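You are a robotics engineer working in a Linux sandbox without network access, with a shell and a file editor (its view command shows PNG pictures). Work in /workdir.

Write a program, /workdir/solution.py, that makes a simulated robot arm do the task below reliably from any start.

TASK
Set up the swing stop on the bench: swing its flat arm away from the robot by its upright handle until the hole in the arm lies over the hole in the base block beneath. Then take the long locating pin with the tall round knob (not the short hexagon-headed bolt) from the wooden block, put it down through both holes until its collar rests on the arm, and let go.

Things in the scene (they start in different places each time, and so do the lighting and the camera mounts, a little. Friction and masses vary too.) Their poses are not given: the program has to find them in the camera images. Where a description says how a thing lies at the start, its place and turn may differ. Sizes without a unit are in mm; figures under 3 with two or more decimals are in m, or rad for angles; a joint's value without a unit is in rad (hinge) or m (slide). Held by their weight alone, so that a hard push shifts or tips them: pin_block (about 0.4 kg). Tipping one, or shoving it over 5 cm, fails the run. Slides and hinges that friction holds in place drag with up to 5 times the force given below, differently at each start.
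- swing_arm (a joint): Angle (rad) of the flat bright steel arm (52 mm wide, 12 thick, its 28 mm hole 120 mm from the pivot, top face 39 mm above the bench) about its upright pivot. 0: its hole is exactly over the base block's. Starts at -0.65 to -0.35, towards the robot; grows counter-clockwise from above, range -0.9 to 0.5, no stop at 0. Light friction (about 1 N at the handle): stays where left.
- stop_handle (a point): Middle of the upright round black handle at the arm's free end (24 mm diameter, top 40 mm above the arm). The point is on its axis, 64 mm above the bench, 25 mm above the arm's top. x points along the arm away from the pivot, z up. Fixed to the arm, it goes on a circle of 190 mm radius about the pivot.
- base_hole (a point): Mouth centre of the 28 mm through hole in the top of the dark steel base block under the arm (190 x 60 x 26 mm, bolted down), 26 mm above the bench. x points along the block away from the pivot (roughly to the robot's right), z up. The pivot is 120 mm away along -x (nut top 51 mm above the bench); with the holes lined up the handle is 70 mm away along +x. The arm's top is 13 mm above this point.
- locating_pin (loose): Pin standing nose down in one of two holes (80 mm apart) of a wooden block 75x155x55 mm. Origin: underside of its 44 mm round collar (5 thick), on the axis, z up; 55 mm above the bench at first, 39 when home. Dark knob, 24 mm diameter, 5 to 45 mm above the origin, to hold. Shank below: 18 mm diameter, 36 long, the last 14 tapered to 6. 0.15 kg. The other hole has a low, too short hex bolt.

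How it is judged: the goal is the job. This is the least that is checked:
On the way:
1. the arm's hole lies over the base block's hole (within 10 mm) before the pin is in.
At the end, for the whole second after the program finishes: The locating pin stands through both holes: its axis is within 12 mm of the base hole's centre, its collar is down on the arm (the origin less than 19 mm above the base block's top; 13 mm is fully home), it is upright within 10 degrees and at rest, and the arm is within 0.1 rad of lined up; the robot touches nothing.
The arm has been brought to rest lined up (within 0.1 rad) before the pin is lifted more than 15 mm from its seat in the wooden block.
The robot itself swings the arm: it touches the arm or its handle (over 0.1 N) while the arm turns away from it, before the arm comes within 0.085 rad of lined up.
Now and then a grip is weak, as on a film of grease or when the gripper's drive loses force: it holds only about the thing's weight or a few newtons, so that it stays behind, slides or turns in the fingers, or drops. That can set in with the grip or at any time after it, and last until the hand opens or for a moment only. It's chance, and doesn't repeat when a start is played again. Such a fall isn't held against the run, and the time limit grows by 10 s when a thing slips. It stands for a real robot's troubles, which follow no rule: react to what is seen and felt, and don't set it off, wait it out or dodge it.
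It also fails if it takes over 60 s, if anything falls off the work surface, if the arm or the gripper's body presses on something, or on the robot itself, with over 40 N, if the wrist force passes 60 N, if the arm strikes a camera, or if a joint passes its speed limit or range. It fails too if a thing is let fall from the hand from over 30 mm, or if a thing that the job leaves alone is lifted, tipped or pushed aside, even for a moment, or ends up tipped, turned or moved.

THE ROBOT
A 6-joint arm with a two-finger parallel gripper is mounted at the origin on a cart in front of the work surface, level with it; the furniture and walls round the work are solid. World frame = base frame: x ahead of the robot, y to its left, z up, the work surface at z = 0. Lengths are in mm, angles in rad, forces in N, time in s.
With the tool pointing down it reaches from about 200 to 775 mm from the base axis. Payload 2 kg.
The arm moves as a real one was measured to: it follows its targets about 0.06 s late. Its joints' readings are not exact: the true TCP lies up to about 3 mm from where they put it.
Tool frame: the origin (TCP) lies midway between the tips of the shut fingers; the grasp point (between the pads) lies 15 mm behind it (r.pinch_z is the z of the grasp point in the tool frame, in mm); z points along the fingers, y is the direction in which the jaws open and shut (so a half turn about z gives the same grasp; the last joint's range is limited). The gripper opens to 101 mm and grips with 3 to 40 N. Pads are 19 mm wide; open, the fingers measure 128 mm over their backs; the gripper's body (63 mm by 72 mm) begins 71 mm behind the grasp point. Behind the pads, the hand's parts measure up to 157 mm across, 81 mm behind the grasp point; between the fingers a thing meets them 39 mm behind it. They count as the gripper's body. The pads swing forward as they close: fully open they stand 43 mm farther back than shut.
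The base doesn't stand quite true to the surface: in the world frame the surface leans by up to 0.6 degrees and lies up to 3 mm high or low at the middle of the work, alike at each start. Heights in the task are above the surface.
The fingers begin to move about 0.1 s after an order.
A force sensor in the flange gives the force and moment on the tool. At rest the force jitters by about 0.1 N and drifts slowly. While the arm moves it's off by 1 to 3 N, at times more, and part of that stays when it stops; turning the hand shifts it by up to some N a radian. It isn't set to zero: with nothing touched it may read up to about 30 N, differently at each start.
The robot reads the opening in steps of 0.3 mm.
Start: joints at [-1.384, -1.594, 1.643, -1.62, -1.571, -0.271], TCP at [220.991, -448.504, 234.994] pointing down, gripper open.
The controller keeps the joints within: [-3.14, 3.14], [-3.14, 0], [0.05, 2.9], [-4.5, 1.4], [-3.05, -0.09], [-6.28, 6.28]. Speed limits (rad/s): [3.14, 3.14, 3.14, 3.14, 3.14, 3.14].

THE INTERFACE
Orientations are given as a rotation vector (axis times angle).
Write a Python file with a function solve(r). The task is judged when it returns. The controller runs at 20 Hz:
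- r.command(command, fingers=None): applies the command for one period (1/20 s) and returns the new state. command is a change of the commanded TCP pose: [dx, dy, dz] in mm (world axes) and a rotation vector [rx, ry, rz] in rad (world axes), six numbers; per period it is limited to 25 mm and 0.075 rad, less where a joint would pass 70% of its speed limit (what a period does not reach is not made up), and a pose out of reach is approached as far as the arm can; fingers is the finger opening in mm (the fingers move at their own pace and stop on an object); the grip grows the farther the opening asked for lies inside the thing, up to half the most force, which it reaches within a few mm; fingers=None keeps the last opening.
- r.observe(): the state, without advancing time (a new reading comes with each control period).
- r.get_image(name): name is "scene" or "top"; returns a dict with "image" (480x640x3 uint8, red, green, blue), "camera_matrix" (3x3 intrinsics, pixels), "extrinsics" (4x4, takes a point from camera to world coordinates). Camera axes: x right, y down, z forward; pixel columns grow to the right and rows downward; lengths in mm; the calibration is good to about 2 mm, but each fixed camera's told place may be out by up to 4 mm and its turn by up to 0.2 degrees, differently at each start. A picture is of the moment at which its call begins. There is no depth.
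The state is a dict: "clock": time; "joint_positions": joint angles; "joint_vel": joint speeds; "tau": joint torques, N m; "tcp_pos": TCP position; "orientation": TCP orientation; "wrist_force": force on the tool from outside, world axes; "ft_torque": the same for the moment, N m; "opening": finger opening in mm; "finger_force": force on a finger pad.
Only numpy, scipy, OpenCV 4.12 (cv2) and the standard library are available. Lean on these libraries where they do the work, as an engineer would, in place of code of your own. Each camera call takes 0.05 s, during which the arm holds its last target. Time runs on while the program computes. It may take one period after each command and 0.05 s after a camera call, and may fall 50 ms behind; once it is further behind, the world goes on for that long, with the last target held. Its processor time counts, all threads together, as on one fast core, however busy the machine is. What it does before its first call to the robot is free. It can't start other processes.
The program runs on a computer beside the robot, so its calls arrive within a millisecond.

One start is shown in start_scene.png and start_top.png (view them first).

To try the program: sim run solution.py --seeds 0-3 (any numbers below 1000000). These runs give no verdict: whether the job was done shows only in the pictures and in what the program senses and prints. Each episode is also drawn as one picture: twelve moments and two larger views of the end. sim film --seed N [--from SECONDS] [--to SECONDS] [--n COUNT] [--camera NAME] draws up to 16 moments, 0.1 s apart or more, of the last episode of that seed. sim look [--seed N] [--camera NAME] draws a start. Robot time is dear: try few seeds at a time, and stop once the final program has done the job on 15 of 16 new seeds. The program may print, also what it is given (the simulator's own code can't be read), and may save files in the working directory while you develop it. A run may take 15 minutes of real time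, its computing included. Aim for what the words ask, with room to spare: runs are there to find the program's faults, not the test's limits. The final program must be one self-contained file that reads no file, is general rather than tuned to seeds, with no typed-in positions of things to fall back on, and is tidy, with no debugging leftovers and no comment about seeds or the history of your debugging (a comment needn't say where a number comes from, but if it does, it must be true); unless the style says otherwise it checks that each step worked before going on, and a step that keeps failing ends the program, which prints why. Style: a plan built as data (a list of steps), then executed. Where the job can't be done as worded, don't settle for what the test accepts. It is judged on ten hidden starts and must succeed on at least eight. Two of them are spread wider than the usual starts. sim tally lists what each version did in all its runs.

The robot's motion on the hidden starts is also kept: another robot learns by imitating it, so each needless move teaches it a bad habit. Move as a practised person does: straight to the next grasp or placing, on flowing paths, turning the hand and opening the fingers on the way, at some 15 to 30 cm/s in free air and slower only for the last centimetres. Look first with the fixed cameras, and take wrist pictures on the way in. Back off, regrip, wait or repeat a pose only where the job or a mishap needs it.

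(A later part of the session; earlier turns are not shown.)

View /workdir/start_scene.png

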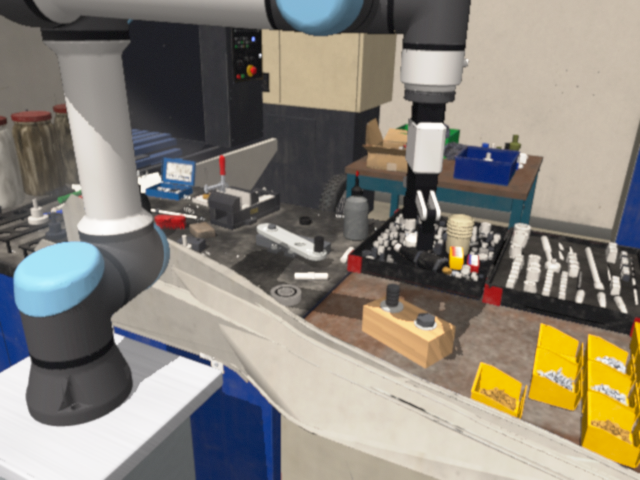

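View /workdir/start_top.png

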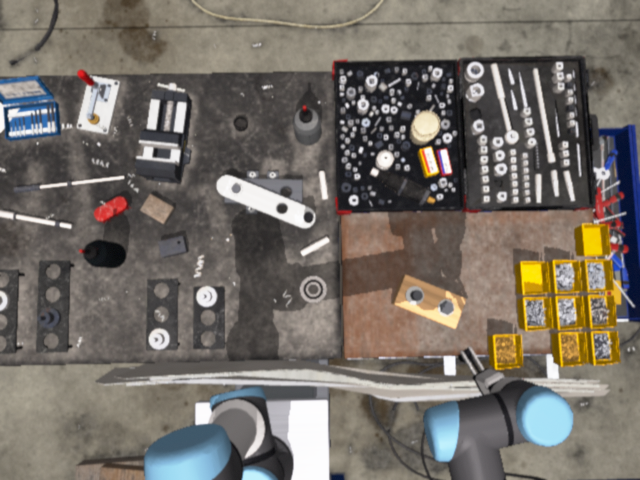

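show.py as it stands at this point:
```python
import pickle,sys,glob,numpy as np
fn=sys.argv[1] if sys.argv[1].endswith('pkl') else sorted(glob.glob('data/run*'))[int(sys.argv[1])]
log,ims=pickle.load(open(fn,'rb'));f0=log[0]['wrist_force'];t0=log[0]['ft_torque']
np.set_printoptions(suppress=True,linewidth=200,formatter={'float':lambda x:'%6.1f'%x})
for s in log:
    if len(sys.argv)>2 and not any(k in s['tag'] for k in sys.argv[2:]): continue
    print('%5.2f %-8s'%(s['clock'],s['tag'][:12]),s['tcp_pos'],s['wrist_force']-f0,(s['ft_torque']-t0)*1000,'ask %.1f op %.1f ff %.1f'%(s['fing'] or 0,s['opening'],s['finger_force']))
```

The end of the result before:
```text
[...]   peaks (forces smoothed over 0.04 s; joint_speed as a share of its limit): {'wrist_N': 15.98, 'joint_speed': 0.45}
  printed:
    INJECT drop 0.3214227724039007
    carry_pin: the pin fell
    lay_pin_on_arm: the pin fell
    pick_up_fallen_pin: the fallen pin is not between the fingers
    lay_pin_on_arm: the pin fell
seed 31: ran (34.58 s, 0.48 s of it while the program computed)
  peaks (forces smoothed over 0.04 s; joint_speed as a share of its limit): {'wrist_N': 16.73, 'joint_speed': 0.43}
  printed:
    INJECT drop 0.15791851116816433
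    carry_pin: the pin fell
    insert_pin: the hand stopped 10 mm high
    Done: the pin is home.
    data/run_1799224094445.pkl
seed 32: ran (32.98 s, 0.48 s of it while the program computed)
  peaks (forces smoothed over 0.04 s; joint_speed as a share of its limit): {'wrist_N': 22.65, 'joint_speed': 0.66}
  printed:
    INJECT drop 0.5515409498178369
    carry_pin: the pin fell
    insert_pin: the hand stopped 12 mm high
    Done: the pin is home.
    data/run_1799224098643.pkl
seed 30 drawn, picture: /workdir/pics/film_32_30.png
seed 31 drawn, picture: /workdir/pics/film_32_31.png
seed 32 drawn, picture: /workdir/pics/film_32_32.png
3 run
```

```bash
cd /workdir; ls data | tail -4; python3 show.py data/run_1799224094445.pkl pick lay stand insert regrip | awk 'NR%3==0'; sim film --seed 31 --from 12 --to 32 --n 16; sim film --seed 30 --from 8 --to 30 --n 16
```

View /workdir/pics/film_32_30.png

```text
run_1799223727442.pkl
run_1799223736246.pkl
run_1799224094445.pkl
run_1799224098643.pkl
12.13 pick_up_fall [ 225.2 -445.3  233.7] [  -1.8   -1.6   -0.7] [  72.1 -108.1 -361.7] ask 42.0 op 44.8 ff 0.0
12.28 pick_up_fall [ 237.1 -436.3  230.2] [  -2.0   -1.9   -1.5] [  -0.2   -4.1 -359.6] ask 42.0 op 42.1 ff 0.0
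12.43 pick_up_fall [ 262.1 -417.4  222.8] [  -2.4   -1.9   -0.4] [  25.6  -54.6 -362.5] ask 42.0 op 42.1 ff 0.0
12.58 pick_up_fall [ 293.7 -393.3  213.4] [  -2.1   -0.7   -1.0] [  81.9 -103.0 -360.8] ask 42.0 op 42.1 ff 0.0
12.73 pick_up_fall [ 325.6 -369.0  204.0] [  -2.8   -1.0   -0.6] [  71.7 -112.8 -379.9] ask 42.0 op 42.1 ff 0.0
12.88 pick_up_fall [ 357.5 -344.8  194.5] [  -2.7   -1.9   -1.0] [  68.0 -115.5 -357.2] ask 42.0 op 42.1 ff 0.0
13.03 pick_up_fall [ 389.3 -320.6  185.1] [  -2.6   -2.7   -0.3] [  75.2 -112.3 -361.9] ask 42.0 op 42.1 ff 0.0
13.18 pick_up_fall [ 421.1 -296.3  175.6] [  -3.5   -0.6   -0.5] [  69.2 -111.8 -358.5] ask 42.0 op 42.1 ff 0.0
13.33 pick_up_fall [ 453.0 -272.1  166.1] [  -2.1   -2.7   -1.8] [  84.1 -118.9 -356.8] ask 42.0 op 42.1 ff 0.0
13.48 pick_up_fall [ 484.8 -247.9  156.7] [  -1.5   -2.3   -1.2] [  81.8 -110.9 -356.6] ask 42.0 op 42.1 ff 0.0
13.63 pick_up_fall [ 514.3 -225.4  147.7] [  -1.5   -0.9   -0.0] [ 152.8 -227.5 -354.7] ask 42.0 op 42.1 ff 0.0
13.78 pick_up_fall [ 532.7 -211.5  135.2] [  -0.1   -1.5    0.9] [ 121.9 -200.0 -345.1] ask 42.0 op 42.1 ff 0.0
13.93 pick_up_fall [ 540.3 -205.6  113.7] [  -0.8   -1.8    0.2] [ 133.2 -192.7 -348.1] ask 42.0 op 42.1 ff 0.0
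14.08 pick_up_fall [ 540.9 -205.1   91.0] [  -2.1   -1.3   -0.2] [  67.1 -122.1 -341.4] ask 42.0 op 42.1 ff 0.0
14.23 pick_up_fall [ 540.6 -205.1   73.7] [  -2.3   -2.0   -1.3] [  81.4 -114.2 -355.0] ask 42.0 op 42.1 ff 0.0
14.38 pick_up_fall [ 540.8 -205.2   68.8] [  -2.1   -1.2    0.1] [  68.0 -120.8 -346.4] ask 42.0 op 42.1 ff 0.0
14.53 pick_up_fall [ 540.8 -205.2   66.2] [  -2.4   -1.2    0.1] [  72.8 -117.3 -352.3] ask 42.0 op 42.1 ff 0.0
14.68 pick_up_fall [ 540.8 -205.2   63.5] [  -1.8   -1.3   -0.3] [  80.4 -126.1 -343.7] ask 42.0 op 42.1 ff 0.0
14.83 pick_up_fall [ 540.8 -205.2   60.8] [  -2.0   -1.5   -0.1] [  74.4 -110.1 -340.3] ask 42.0 op 42.1 ff 0.0
14.98 pick_up_fall [ 540.8 -205.2   58.1] [  -2.3   -1.7   -0.1] [  72.3 -114.2 -343.6] ask 42.0 op 42.1 ff 0.0
15.13 pick_up_fall [ 540.8 -205.2   55.4] [  -1.8   -1.9   -0.2] [  72.0 -112.7 -330.3] ask 42.0 op 42.1 ff 0.0
15.28 pick_up_fall [ 540.8 -205.2   52.7] [  -1.8   -1.6    0.1] [  76.7 -115.9 -350.9] ask 42.0 op 42.1 ff 0.0
15.43 pick_up_fall [ 540.8 -205.2   50.0] [  -1.9   -1.7   -0.2] [  66.3 -115.4 -349.2] ask 42.0 op 42.1 ff 0.0
15.58 pick_up_fall [ 540.8 -205.2   47.3] [  -1.8   -1.4    0.1] [  78.6 -117.4 -346.3] ask 42.0 op 42.1 ff 0.0
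15.73 pick_up_fall [ 540.8 -205.2   44.6] [  -1.7   -1.7    0.3] [  62.4 -120.9 -351.3] ask 42.0 op 42.1 ff 0.0
15.88 pick_up_fall [ 540.8 -205.2   41.9] [  -1.8   -2.2   -0.4] [  71.9 -121.1 -355.3] ask 42.0 op 42.1 ff 0.0
16.03 pick_up_fall [ 540.8 -205.2   39.2] [  -2.0   -1.5    0.4] [  68.7 -124.2 -338.3] ask 42.0 op 42.1 ff 0.0
16.18 pick_up_fall [ 540.8 -205.2   36.5] [  -2.0   -1.7    0.1] [  65.9 -118.4 -353.0] ask 42.0 op 42.1 ff 0.0
16.33 pick_up_fall [ 540.8 -205.2   33.8] [  -2.5   -1.2   -0.4] [  76.0 -114.7 -349.8] ask 42.0 op 42.1 ff 0.0
16.48 pick_up_fall [ 540.8 -205.2   31.1] [  -2.1   -1.7    0.1] [  70.5 -110.4 -345.8] ask 42.0 op 42.1 ff 0.0
16.63 pick_up_fall [ 540.8 -205.2   28.4] [  -1.7   -1.8    0.1] [  65.7 -122.0 -347.7] ask 42.0 op 42.1 ff 0.0
16.78 pick_up_fall [ 540.8 -205.2   25.7] [  -2.0   -1.9   -0.0] [  70.2 -105.2 -348.0] ask 42.0 op 42.1 ff 0.0
16.93 pick_up_fall [ 540.8 -205.2   23.0] [  -2.6   -1.6    0.1] [  76.9 -110.7 -350.0] ask 42.0 op 42.1 ff 0.0
17.08 pick_up_fall [ 540.8 -205.2   20.3] [  -2.2   -1.6   -0.4] [  64.5 -114.3 -356.5] ask 42.0 op 42.1 ff 0.0
17.23 pick_up_fall [ 540.8 -205.2   17.6] [  -2.9   -1.4   -0.3] [  78.3 -108.3 -364.3] ask 42.0 op 42.1 ff 0.0
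17.38 pick_up_fall [ 540.8 -205.2   14.9] [  -2.1   -1.8    0.3] [  61.9 -115.0 -357.2] ask 42.0 op 42.1 ff 0.0
17.53 pick_up_fall [ 540.8 -205.2   12.2] [  -2.2   -1.7   -0.2] [  73.8 -116.7 -351.4] ask 42.0 op 42.1 ff 0.0
17.68 pick_up_fall [ 540.8 -205.2    9.5] [  -2.2   -1.7    0.3] [  62.1 -112.0 -345.5] ask 42.0 op 42.1 ff 0.0
17.83 pick_up_fall [ 540.8 -205.2    8.5] [  -1.9   -1.6    0.3] [  69.8 -113.4 -345.7] ask 34.6 op 39.7 ff 0.0
17.98 pick_up_fall [ 540.8 -205.2    8.6] [  -1.7   -1.6    0.1] [  70.6 -116.2 -346.8] ask 27.1 op 32.1 ff 0.0
18.13 pick_up_fall [ 540.8 -205.2    8.6] [  -1.8   -1.4    0.1] [ 121.4 -174.1 -348.4] ask 19.6 op 24.8 ff 0.1
18.28 pick_up_fall [ 540.8 -205.3    8.7] [  -2.3   -1.0    2.1] [ 251.9  -43.4 -359.3] ask 16.0 op 22.7 ff 18.8
18.43 lay_pin_on_a [ 540.5 -205.1    9.9] [  -2.0   -1.3   -2.3] [ 126.8  -87.8 -342.4] ask 16.0 op 22.7 ff 18.4
18.58 lay_pin_on_a [ 540.3 -205.0   21.3] [  -1.6   -1.4   -4.4] [ 122.2  -89.0 -351.2] ask 16.0 op 22.7 ff 18.4
18.73 lay_pin_on_a [ 540.6 -205.2   43.0] [  -1.5   -0.6   -2.7] [ 123.2  -99.4 -350.4] ask 16.0 op 22.7 ff 18.4
18.88 lay_pin_on_a [ 540.6 -205.2   65.0] [  -1.8   -1.1   -2.2] [ 117.6 -110.9 -351.5] ask 16.0 op 22.7 ff 18.4
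19.03 lay_pin_on_a [ 540.6 -205.2   87.0] [  -1.5   -2.3   -3.3] [ 115.0 -103.4 -348.1] ask 16.0 op 22.7 ff 18.4
19.18 lay_pin_on_a [ 540.6 -205.2  108.9] [  -2.8   -2.1   -2.5] [ 119.9  -98.6 -341.0] ask 16.0 op 22.7 ff 18.4
19.33 lay_pin_on_a [ 540.8 -205.3  126.1] [  -1.7   -1.7   -0.2] [ 105.0 -105.3 -354.8] ask 16.0 op 22.7 ff 18.4
19.48 lay_pin_on_a [ 541.4 -204.1  130.0] [  -2.3   -1.4   -2.0] [  88.2  -89.3 -355.2] ask 16.0 op 22.7 ff 18.4
19.63 lay_pin_on_a [ 543.8 -200.2  129.8] [  -2.1   -2.4   -3.0] [  37.6  -55.0 -351.8] ask 16.0 op 22.7 ff 18.4
19.78 lay_pin_on_a [ 549.1 -191.9  129.8] [  -1.6   -2.7   -2.2] [  74.3  -91.3 -359.6] ask 16.0 op 22.7 ff 18.4
19.93 lay_pin_on_a [ 556.4 -180.5  129.8] [  -2.2   -1.7   -3.4] [ 102.2  -98.2 -365.1] ask 16.0 op 22.7 ff 18.4
20.08 lay_pin_on_a [ 563.8 -168.9  129.8] [  -0.9   -2.3   -2.2] [  98.0 -107.2 -373.9] ask 16.0 op 22.7 ff 18.4
20.23 lay_pin_on_a [ 571.2 -157.3  129.8] [  -1.2   -3.5   -1.3] [ 105.3 -108.3 -383.4] ask 16.0 op 22.7 ff 18.4
20.38 lay_pin_on_a [ 578.6 -145.7  129.8] [  -1.0   -2.6   -1.6] [  91.1 -112.1 -363.2] ask 16.0 op 22.7 ff 18.4
20.53 lay_pin_on_a [ 586.0 -134.1  129.8] [   0.6   -3.3   -1.7] [  84.3 -114.2 -354.7] ask 16.0 op 22.7 ff 18.4
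20.68 lay_pin_on_a [ 593.5 -122.5  129.8] [  -0.5   -2.7   -2.2] [  85.0 -113.8 -339.6] ask 16.0 op 22.7 ff 18.4
20.83 lay_pin_on_a [ 600.9 -110.9  129.8] [   0.2   -2.9   -2.7] [  86.8 -128.5 -314.1] ask 16.0 op 22.7 ff 18.4
20.98 lay_pin_on_a [ 608.3  -99.4  129.8] [   0.6   -0.9   -3.3] [  77.7 -126.1 -273.5] ask 16.0 op 22.7 ff 18.4
21.13 lay_pin_on_a [ 615.7  -87.8  129.8] [   2.1   -0.2   -2.5] [  83.0 -131.8 -248.0] ask 16.0 op 22.7 ff 18.4
21.28 lay_pin_on_a [ 623.1  -76.2  129.8] [   1.5   -1.4   -2.2] [  81.7 -136.6 -211.4] ask 16.0 op 22.7 ff 18.4
21.43 lay_pin_on_a [ 630.5  -64.6  129.8] [   1.9   -0.3   -1.8] [  81.3 -138.0 -172.0] ask 16.0 op 22.7 ff 18.4
21.58 lay_pin_on_a [ 637.9  -53.0  129.8] [   2.4   -1.0   -1.9] [  90.2 -139.2 -140.7] ask 16.0 op 22.7 ff 18.4
21.73 lay_pin_on_a [ 645.4  -41.4  129.8] [   0.2   -0.1   -2.5] [  90.0 -148.7  -82.7] ask 16.0 op 22.7 ff 18.4
21.88 lay_pin_on_a [ 652.8  -29.8  129.8] [   1.2   -0.3   -2.7] [  87.4 -143.9  -60.4] ask 16.0 op 22.7 ff 18.4
22.03 lay_pin_on_a [ 660.2  -18.3  129.8] [   0.5   -0.6   -1.3] [  92.8 -158.3  -51.2] ask 16.0 op 22.7 ff 18.4
22.18 lay_pin_on_a [ 667.5   -6.8  129.8] [   1.1    1.3   -1.9] [ 115.5 -172.4  -52.0] ask 16.0 op 22.7 ff 18.4
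22.33 lay_pin_on_a [ 673.0    1.8  129.8] [   1.7    0.8   -1.6] [ 200.1 -211.5  -45.3] ask 16.0 op 22.7 ff 18.4
22.48 lay_pin_on_a [ 675.5    5.7  129.8] [   0.8   -0.1   -1.5] [  98.5 -160.8  -40.1] ask 16.0 op 22.7 ff 18.4
22.63 lay_pin_on_a [ 676.4    7.0  126.8] [   1.1    0.7   -0.9] [  99.1 -170.9  -41.0] ask 16.0 op 22.7 ff 18.4
22.78 lay_pin_on_a [ 676.5    6.9  111.8] [   1.7    1.1   -0.9] [  98.8 -172.1  -48.1] ask 16.0 op 22.7 ff 18.4
22.93 lay_pin_on_a [ 676.2    6.9   91.4] [   1.1    0.4   -2.0] [  98.0 -159.0  -30.9] ask 16.0 op 22.7 ff 18.4
23.08 lay_pin_on_a [ 676.2    6.9   80.0] [   0.9    0.4   -1.7] [ 104.8 -159.4  -35.1] ask 16.0 op 22.7 ff 18.4
23.23 lay_pin_on_a [ 676.3    6.9   72.0] [   1.6    0.6   -1.9] [  88.5 -160.4  -38.6] ask 16.0 op 22.7 ff 18.4
23.38 lay_pin_on_a [ 676.2    6.9   65.0] [   1.7    0.1   -2.1] [  85.6 -160.4  -47.1] ask 16.0 op 22.7 ff 18.4
23.53 lay_pin_on_a [ 676.2    6.9   61.5] [   1.2    0.3   -1.9] [  91.0 -159.2  -40.6] ask 16.0 op 22.7 ff 18.4
23.68 lay_pin_on_a [ 676.3    6.9   58.9] [   1.2    0.8   -1.8] [  85.0 -155.1  -46.5] ask 16.0 op 22.7 ff 18.4
23.83 lay_pin_on_a [ 676.3    6.9   56.2] [   0.8    1.1   -1.8] [  97.5 -164.8  -46.6] ask 16.0 op 22.7 ff 18.4
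23.98 lay_pin_on_a [ 676.3    6.9   53.5] [   1.1    0.7   -1.6] [  99.9 -170.2  -48.6] ask 16.0 op 22.7 ff 18.4
24.13 lay_pin_on_a [ 676.5    6.9   51.1] [  -0.8    1.5    9.8] [ 238.7  559.8  -44.0] ask 16.0 op 22.7 ff 19.5
24.28 lay_pin_on_a [ 676.6    6.9   50.6] [   1.5    0.4    0.1] [ 152.0 -125.3  -31.1] ask 31.0 op 27.9 ff 0.0
24.43 stand_pin_up [ 676.4    7.5   50.1] [   1.7    2.6    0.3] [ 317.4 -155.8  -46.7] ask 31.0 op 30.9 ff 0.0
24.58 stand_pin_up [ 676.3   10.5   50.5] [   0.9    1.0    0.8] [  87.7 -170.4  -44.1] ask 31.0 op 30.9 ff 0.0
24.73 stand_pin_up [ 676.3   11.4   50.9] [   1.6   -0.6    0.6] [-381.0 -189.5  -32.9] ask 31.0 op 30.9 ff 0.0
24.88 stand_pin_up [ 676.3   13.2   51.4] [   1.8   -0.9    0.3] [-676.3 -218.2  -32.0] ask 31.0 op 30.9 ff 0.0
25.03 stand_pin_up [ 676.2   14.8   51.6] [   1.3   -3.2   -1.2] [-1175.5 -238.3  -35.2] ask 31.0 op 30.9 ff 0.0
25.18 stand_pin_up [ 676.3   16.2   51.5] [   1.2   -1.7   -0.8] [-1112.1 -250.5  -50.9] ask 31.0 op 30.9 ff 0.0
25.33 stand_pin_up [ 676.5   17.4   52.3] [   1.3   -1.4   -0.3] [-1028.4 -247.1  -50.4] ask 23.4 op 28.5 ff 0.0
25.48 stand_pin_up [ 676.5   17.6   52.5] [   0.6   -1.2    1.1] [-747.6 -145.6   58.9] ask 16.0 op 22.7 ff 18.6
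25.63 stand_pin_up [ 676.9   17.6   52.6] [   1.0   -1.1   -0.3] [-1007.2 -229.8  -25.8] ask 16.0 op 22.7 ff 18.5
25.78 stand_pin_up [ 676.7   17.2   54.4] [   1.4   -1.5   -3.2] [-1632.5 -244.9  -42.7] ask 16.0 op 22.7 ff 18.4
25.93 stand_pin_up [ 676.6   17.1   61.6] [   1.5   -1.6   -3.2] [-1475.1 -243.0  -37.1] ask 16.0 op 22.7 ff 18.4
26.08 stand_pin_up [ 676.5   17.0   73.6] [   1.1   -1.2   -3.0] [-1106.8 -223.9  -34.2] ask 16.0 op 22.7 ff 18.4
26.23 stand_pin_up [ 676.7   17.4   86.8] [   1.4   -1.0   -2.1] [-627.5 -200.9  -39.6] ask 16.0 op 22.7 ff 18.4
26.38 stand_pin_up [ 676.7   17.5   99.6] [   1.6    0.4   -1.5] [-194.0 -183.6  -33.6] ask 16.0 op 22.7 ff 18.4
26.53 stand_pin_up [ 676.7   17.5  112.4] [   2.0    0.0   -2.2] [ 286.2 -149.7  -43.8] ask 16.0 op 22.7 ff 18.4
26.68 stand_pin_up [ 676.7   16.2  124.7] [   1.0    2.1   -1.9] [ 757.1 -128.7  -58.5] ask 16.0 op 22.7 ff 18.4
26.83 stand_pin_up [ 676.7   11.3  133.6] [   0.5    2.2   -1.6] [1167.9 -110.0  -75.2] ask 16.0 op 22.7 ff 18.4
26.98 stand_pin_up [ 676.7    2.7  138.5] [   1.8    2.1   -3.2] [1575.5  -99.4 -104.4] ask 16.0 op 22.7 ff 18.4
27.13 stand_pin_up [ 676.5   -9.4  139.4] [   1.3    3.0   -3.4] [1981.0  -87.1 -141.6] ask 16.0 op 22.7 ff 18.4
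27.28 stand_pin_up [ 676.5  -21.4  139.1] [   0.6    2.0   -5.0] [2114.8  -92.6 -161.8] ask 16.0 op 22.7 ff 18.4
27.43 stand_pin_up [ 676.6  -29.2  139.2] [   1.1    1.3   -4.6] [2113.1  -87.3 -153.2] ask 16.0 op 22.7 ff 18.5
27.58 stand_pin_up [ 676.7  -32.1  139.6] [   0.8    1.6   -3.0] [2000.3  -76.0 -151.7] ask 16.0 op 22.7 ff 18.5
27.73 stand_pin_up [ 676.8  -32.1  133.3] [   1.3    2.0   -2.6] [1933.9  -83.8 -147.4] ask 16.0 op 22.7 ff 18.5
27.88 stand_pin_up [ 676.6  -32.1  117.5] [   0.9    1.6   -3.4] [2211.0  -77.0 -162.7] ask 16.0 op 22.7 ff 18.5
28.03 insert_pin [ 676.7  -32.1  108.4] [   1.4    2.3   -3.6] [2076.4  -83.8 -156.4] ask 16.0 op 22.7 ff 18.5
28.18 insert_pin [ 676.7  -32.1  100.2] [   0.7    2.2   -2.4] [2089.4  -78.2 -146.1] ask 16.0 op 22.7 ff 18.5
28.33 insert_pin [ 676.7  -32.1   92.0] [   1.5    1.5   -3.3] [2072.1  -93.0 -146.4] ask 16.0 op 22.7 ff 18.5
28.48 insert_pin [ 676.7  -32.1   83.7] [   1.1    2.1   -2.9] [2074.7  -87.9 -151.3] ask 16.0 op 22.7 ff 18.5
28.63 insert_pin [ 676.7  -32.1   75.5] [   1.3    2.8   -2.5] [2080.5  -87.5 -146.2] ask 16.0 op 22.7 ff 18.5
28.78 insert_pin [ 677.3  -32.5   69.8] [  -1.2    4.5   14.1] [-2484.8   77.8 -716.0] ask 16.0 op 22.7 ff 19.6
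28.93 insert_pin [ 677.1  -32.2   68.9] [   0.7    1.9   -2.1] [1680.5  -63.3 -178.8] ask 42.0 op 27.9 ff 0.0
29.08 regrip_in_ho [ 676.7  -32.2   68.8] [   1.6    1.7   -2.4] [1630.3  -74.8 -159.6] ask 42.0 op 41.8 ff 0.0
29.23 regrip_in_ho [ 676.5  -32.0   74.3] [   1.3    2.0   -3.2] [1708.7  -82.6 -194.4] ask 42.0 op 42.1 ff 0.0
29.38 regrip_in_ho [ 676.6  -32.0   88.1] [   1.7    1.9   -3.6] [1662.0 -175.2 -179.1] ask 42.0 op 42.1 ff 0.0
29.53 regrip_in_ho [ 676.8  -32.0  109.0] [   0.9    1.8   -1.2] [1403.5 -317.3 -153.3] ask 42.0 op 42.1 ff 0.0
29.68 regrip_in_ho [ 677.0  -32.2  127.2] [   1.9    1.7   -0.3] [1230.3 -409.0 -163.3] ask 42.0 op 42.1 ff 0.0
29.83 regrip_in_ho [ 676.9  -32.2  137.2] [   2.0    0.3   -0.7] [1053.8 -480.3 -177.1] ask 42.0 op 42.1 ff 0.0
29.98 regrip_in_ho [ 676.6  -30.0  139.9] [   1.9    0.8   -0.9] [ 884.0 -513.2 -203.1] ask 42.0 op 42.1 ff 0.0
30.13 regrip_in_ho [ 676.5  -28.1  136.3] [   2.2   -1.0    0.3] [ 680.3 -496.6 -223.8] ask 42.0 op 42.1 ff 0.0
30.28 regrip_in_ho [ 676.5  -28.2  125.3] [   1.3   -0.3    0.1] [ 481.3 -451.5 -255.2] ask 42.0 op 42.1 ff 0.0
30.43 regrip_in_ho [ 676.4  -28.2  109.7] [   0.8   -2.2    0.9] [ 277.5 -362.0 -275.0] ask 42.0 op 42.1 ff 0.0
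30.58 regrip_in_ho [ 676.3  -28.4   94.2] [  -0.4   -2.7   -0.1] [ 102.8 -208.5 -304.8] ask 42.0 op 42.1 ff 0.0
30.73 regrip_in_ho [ 676.2  -28.4   79.1] [   0.1   -2.0   -0.5] [  45.1 -127.0 -324.6] ask 42.0 op 42.1 ff 0.0
30.88 regrip_in_ho [ 676.2  -28.3   70.0] [  -0.6   -2.1   -0.8] [  85.4 -167.0 -316.5] ask 42.0 op 42.1 ff 0.0
31.03 regrip_in_ho [ 676.3  -28.1   67.0] [   0.2   -2.2    0.1] [  79.4 -148.9 -321.4] ask 42.0 op 42.1 ff 0.0
31.18 regrip_in_ho [ 676.3  -28.1   64.3] [   0.4   -2.2   -0.5] [  88.4 -166.2 -313.8] ask 42.0 op 42.1 ff 0.0
31.33 regrip_in_ho [ 676.3  -28.1   61.6] [   0.1   -2.3   -0.1] [  80.7 -158.4 -306.7] ask 42.0 op 42.1 ff 0.0
31.48 regrip_in_ho [ 676.4  -28.1   58.9] [   0.4   -2.3   -0.0] [  87.6 -163.4 -312.6] ask 42.0 op 42.1 ff 0.0
31.63 regrip_in_ho [ 676.4  -28.1   56.2] [  -0.3   -1.9    0.4] [  82.7 -155.5 -305.3] ask 42.0 op 42.1 ff 0.0
31.78 regrip_in_ho [ 676.3  -28.1   54.2] [   0.5   -2.2    0.3] [  91.3 -163.6 -305.2] ask 37.1 op 42.1 ff 0.0
31.93 regrip_in_ho [ 676.3  -28.1   54.3] [   0.6   -2.1    0.3] [  82.6 -159.7 -316.8] ask 29.6 op 34.8 ff 0.0
32.08 regrip_in_ho [ 676.3  -28.1   54.3] [   0.7   -1.8    0.9] [ 204.7 -161.3 -310.4] ask 22.1 op 27.3 ff 0.2
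32.23 regrip_in_ho [ 676.5  -26.1   54.5] [   0.3   -2.3    1.5] [   8.7 -156.9 -320.6] ask 16.0 op 23.0 ff 17.4
picture: /workdir/pics/part_0_31.png
picture: /workdir/pics/part_1_30.png
```

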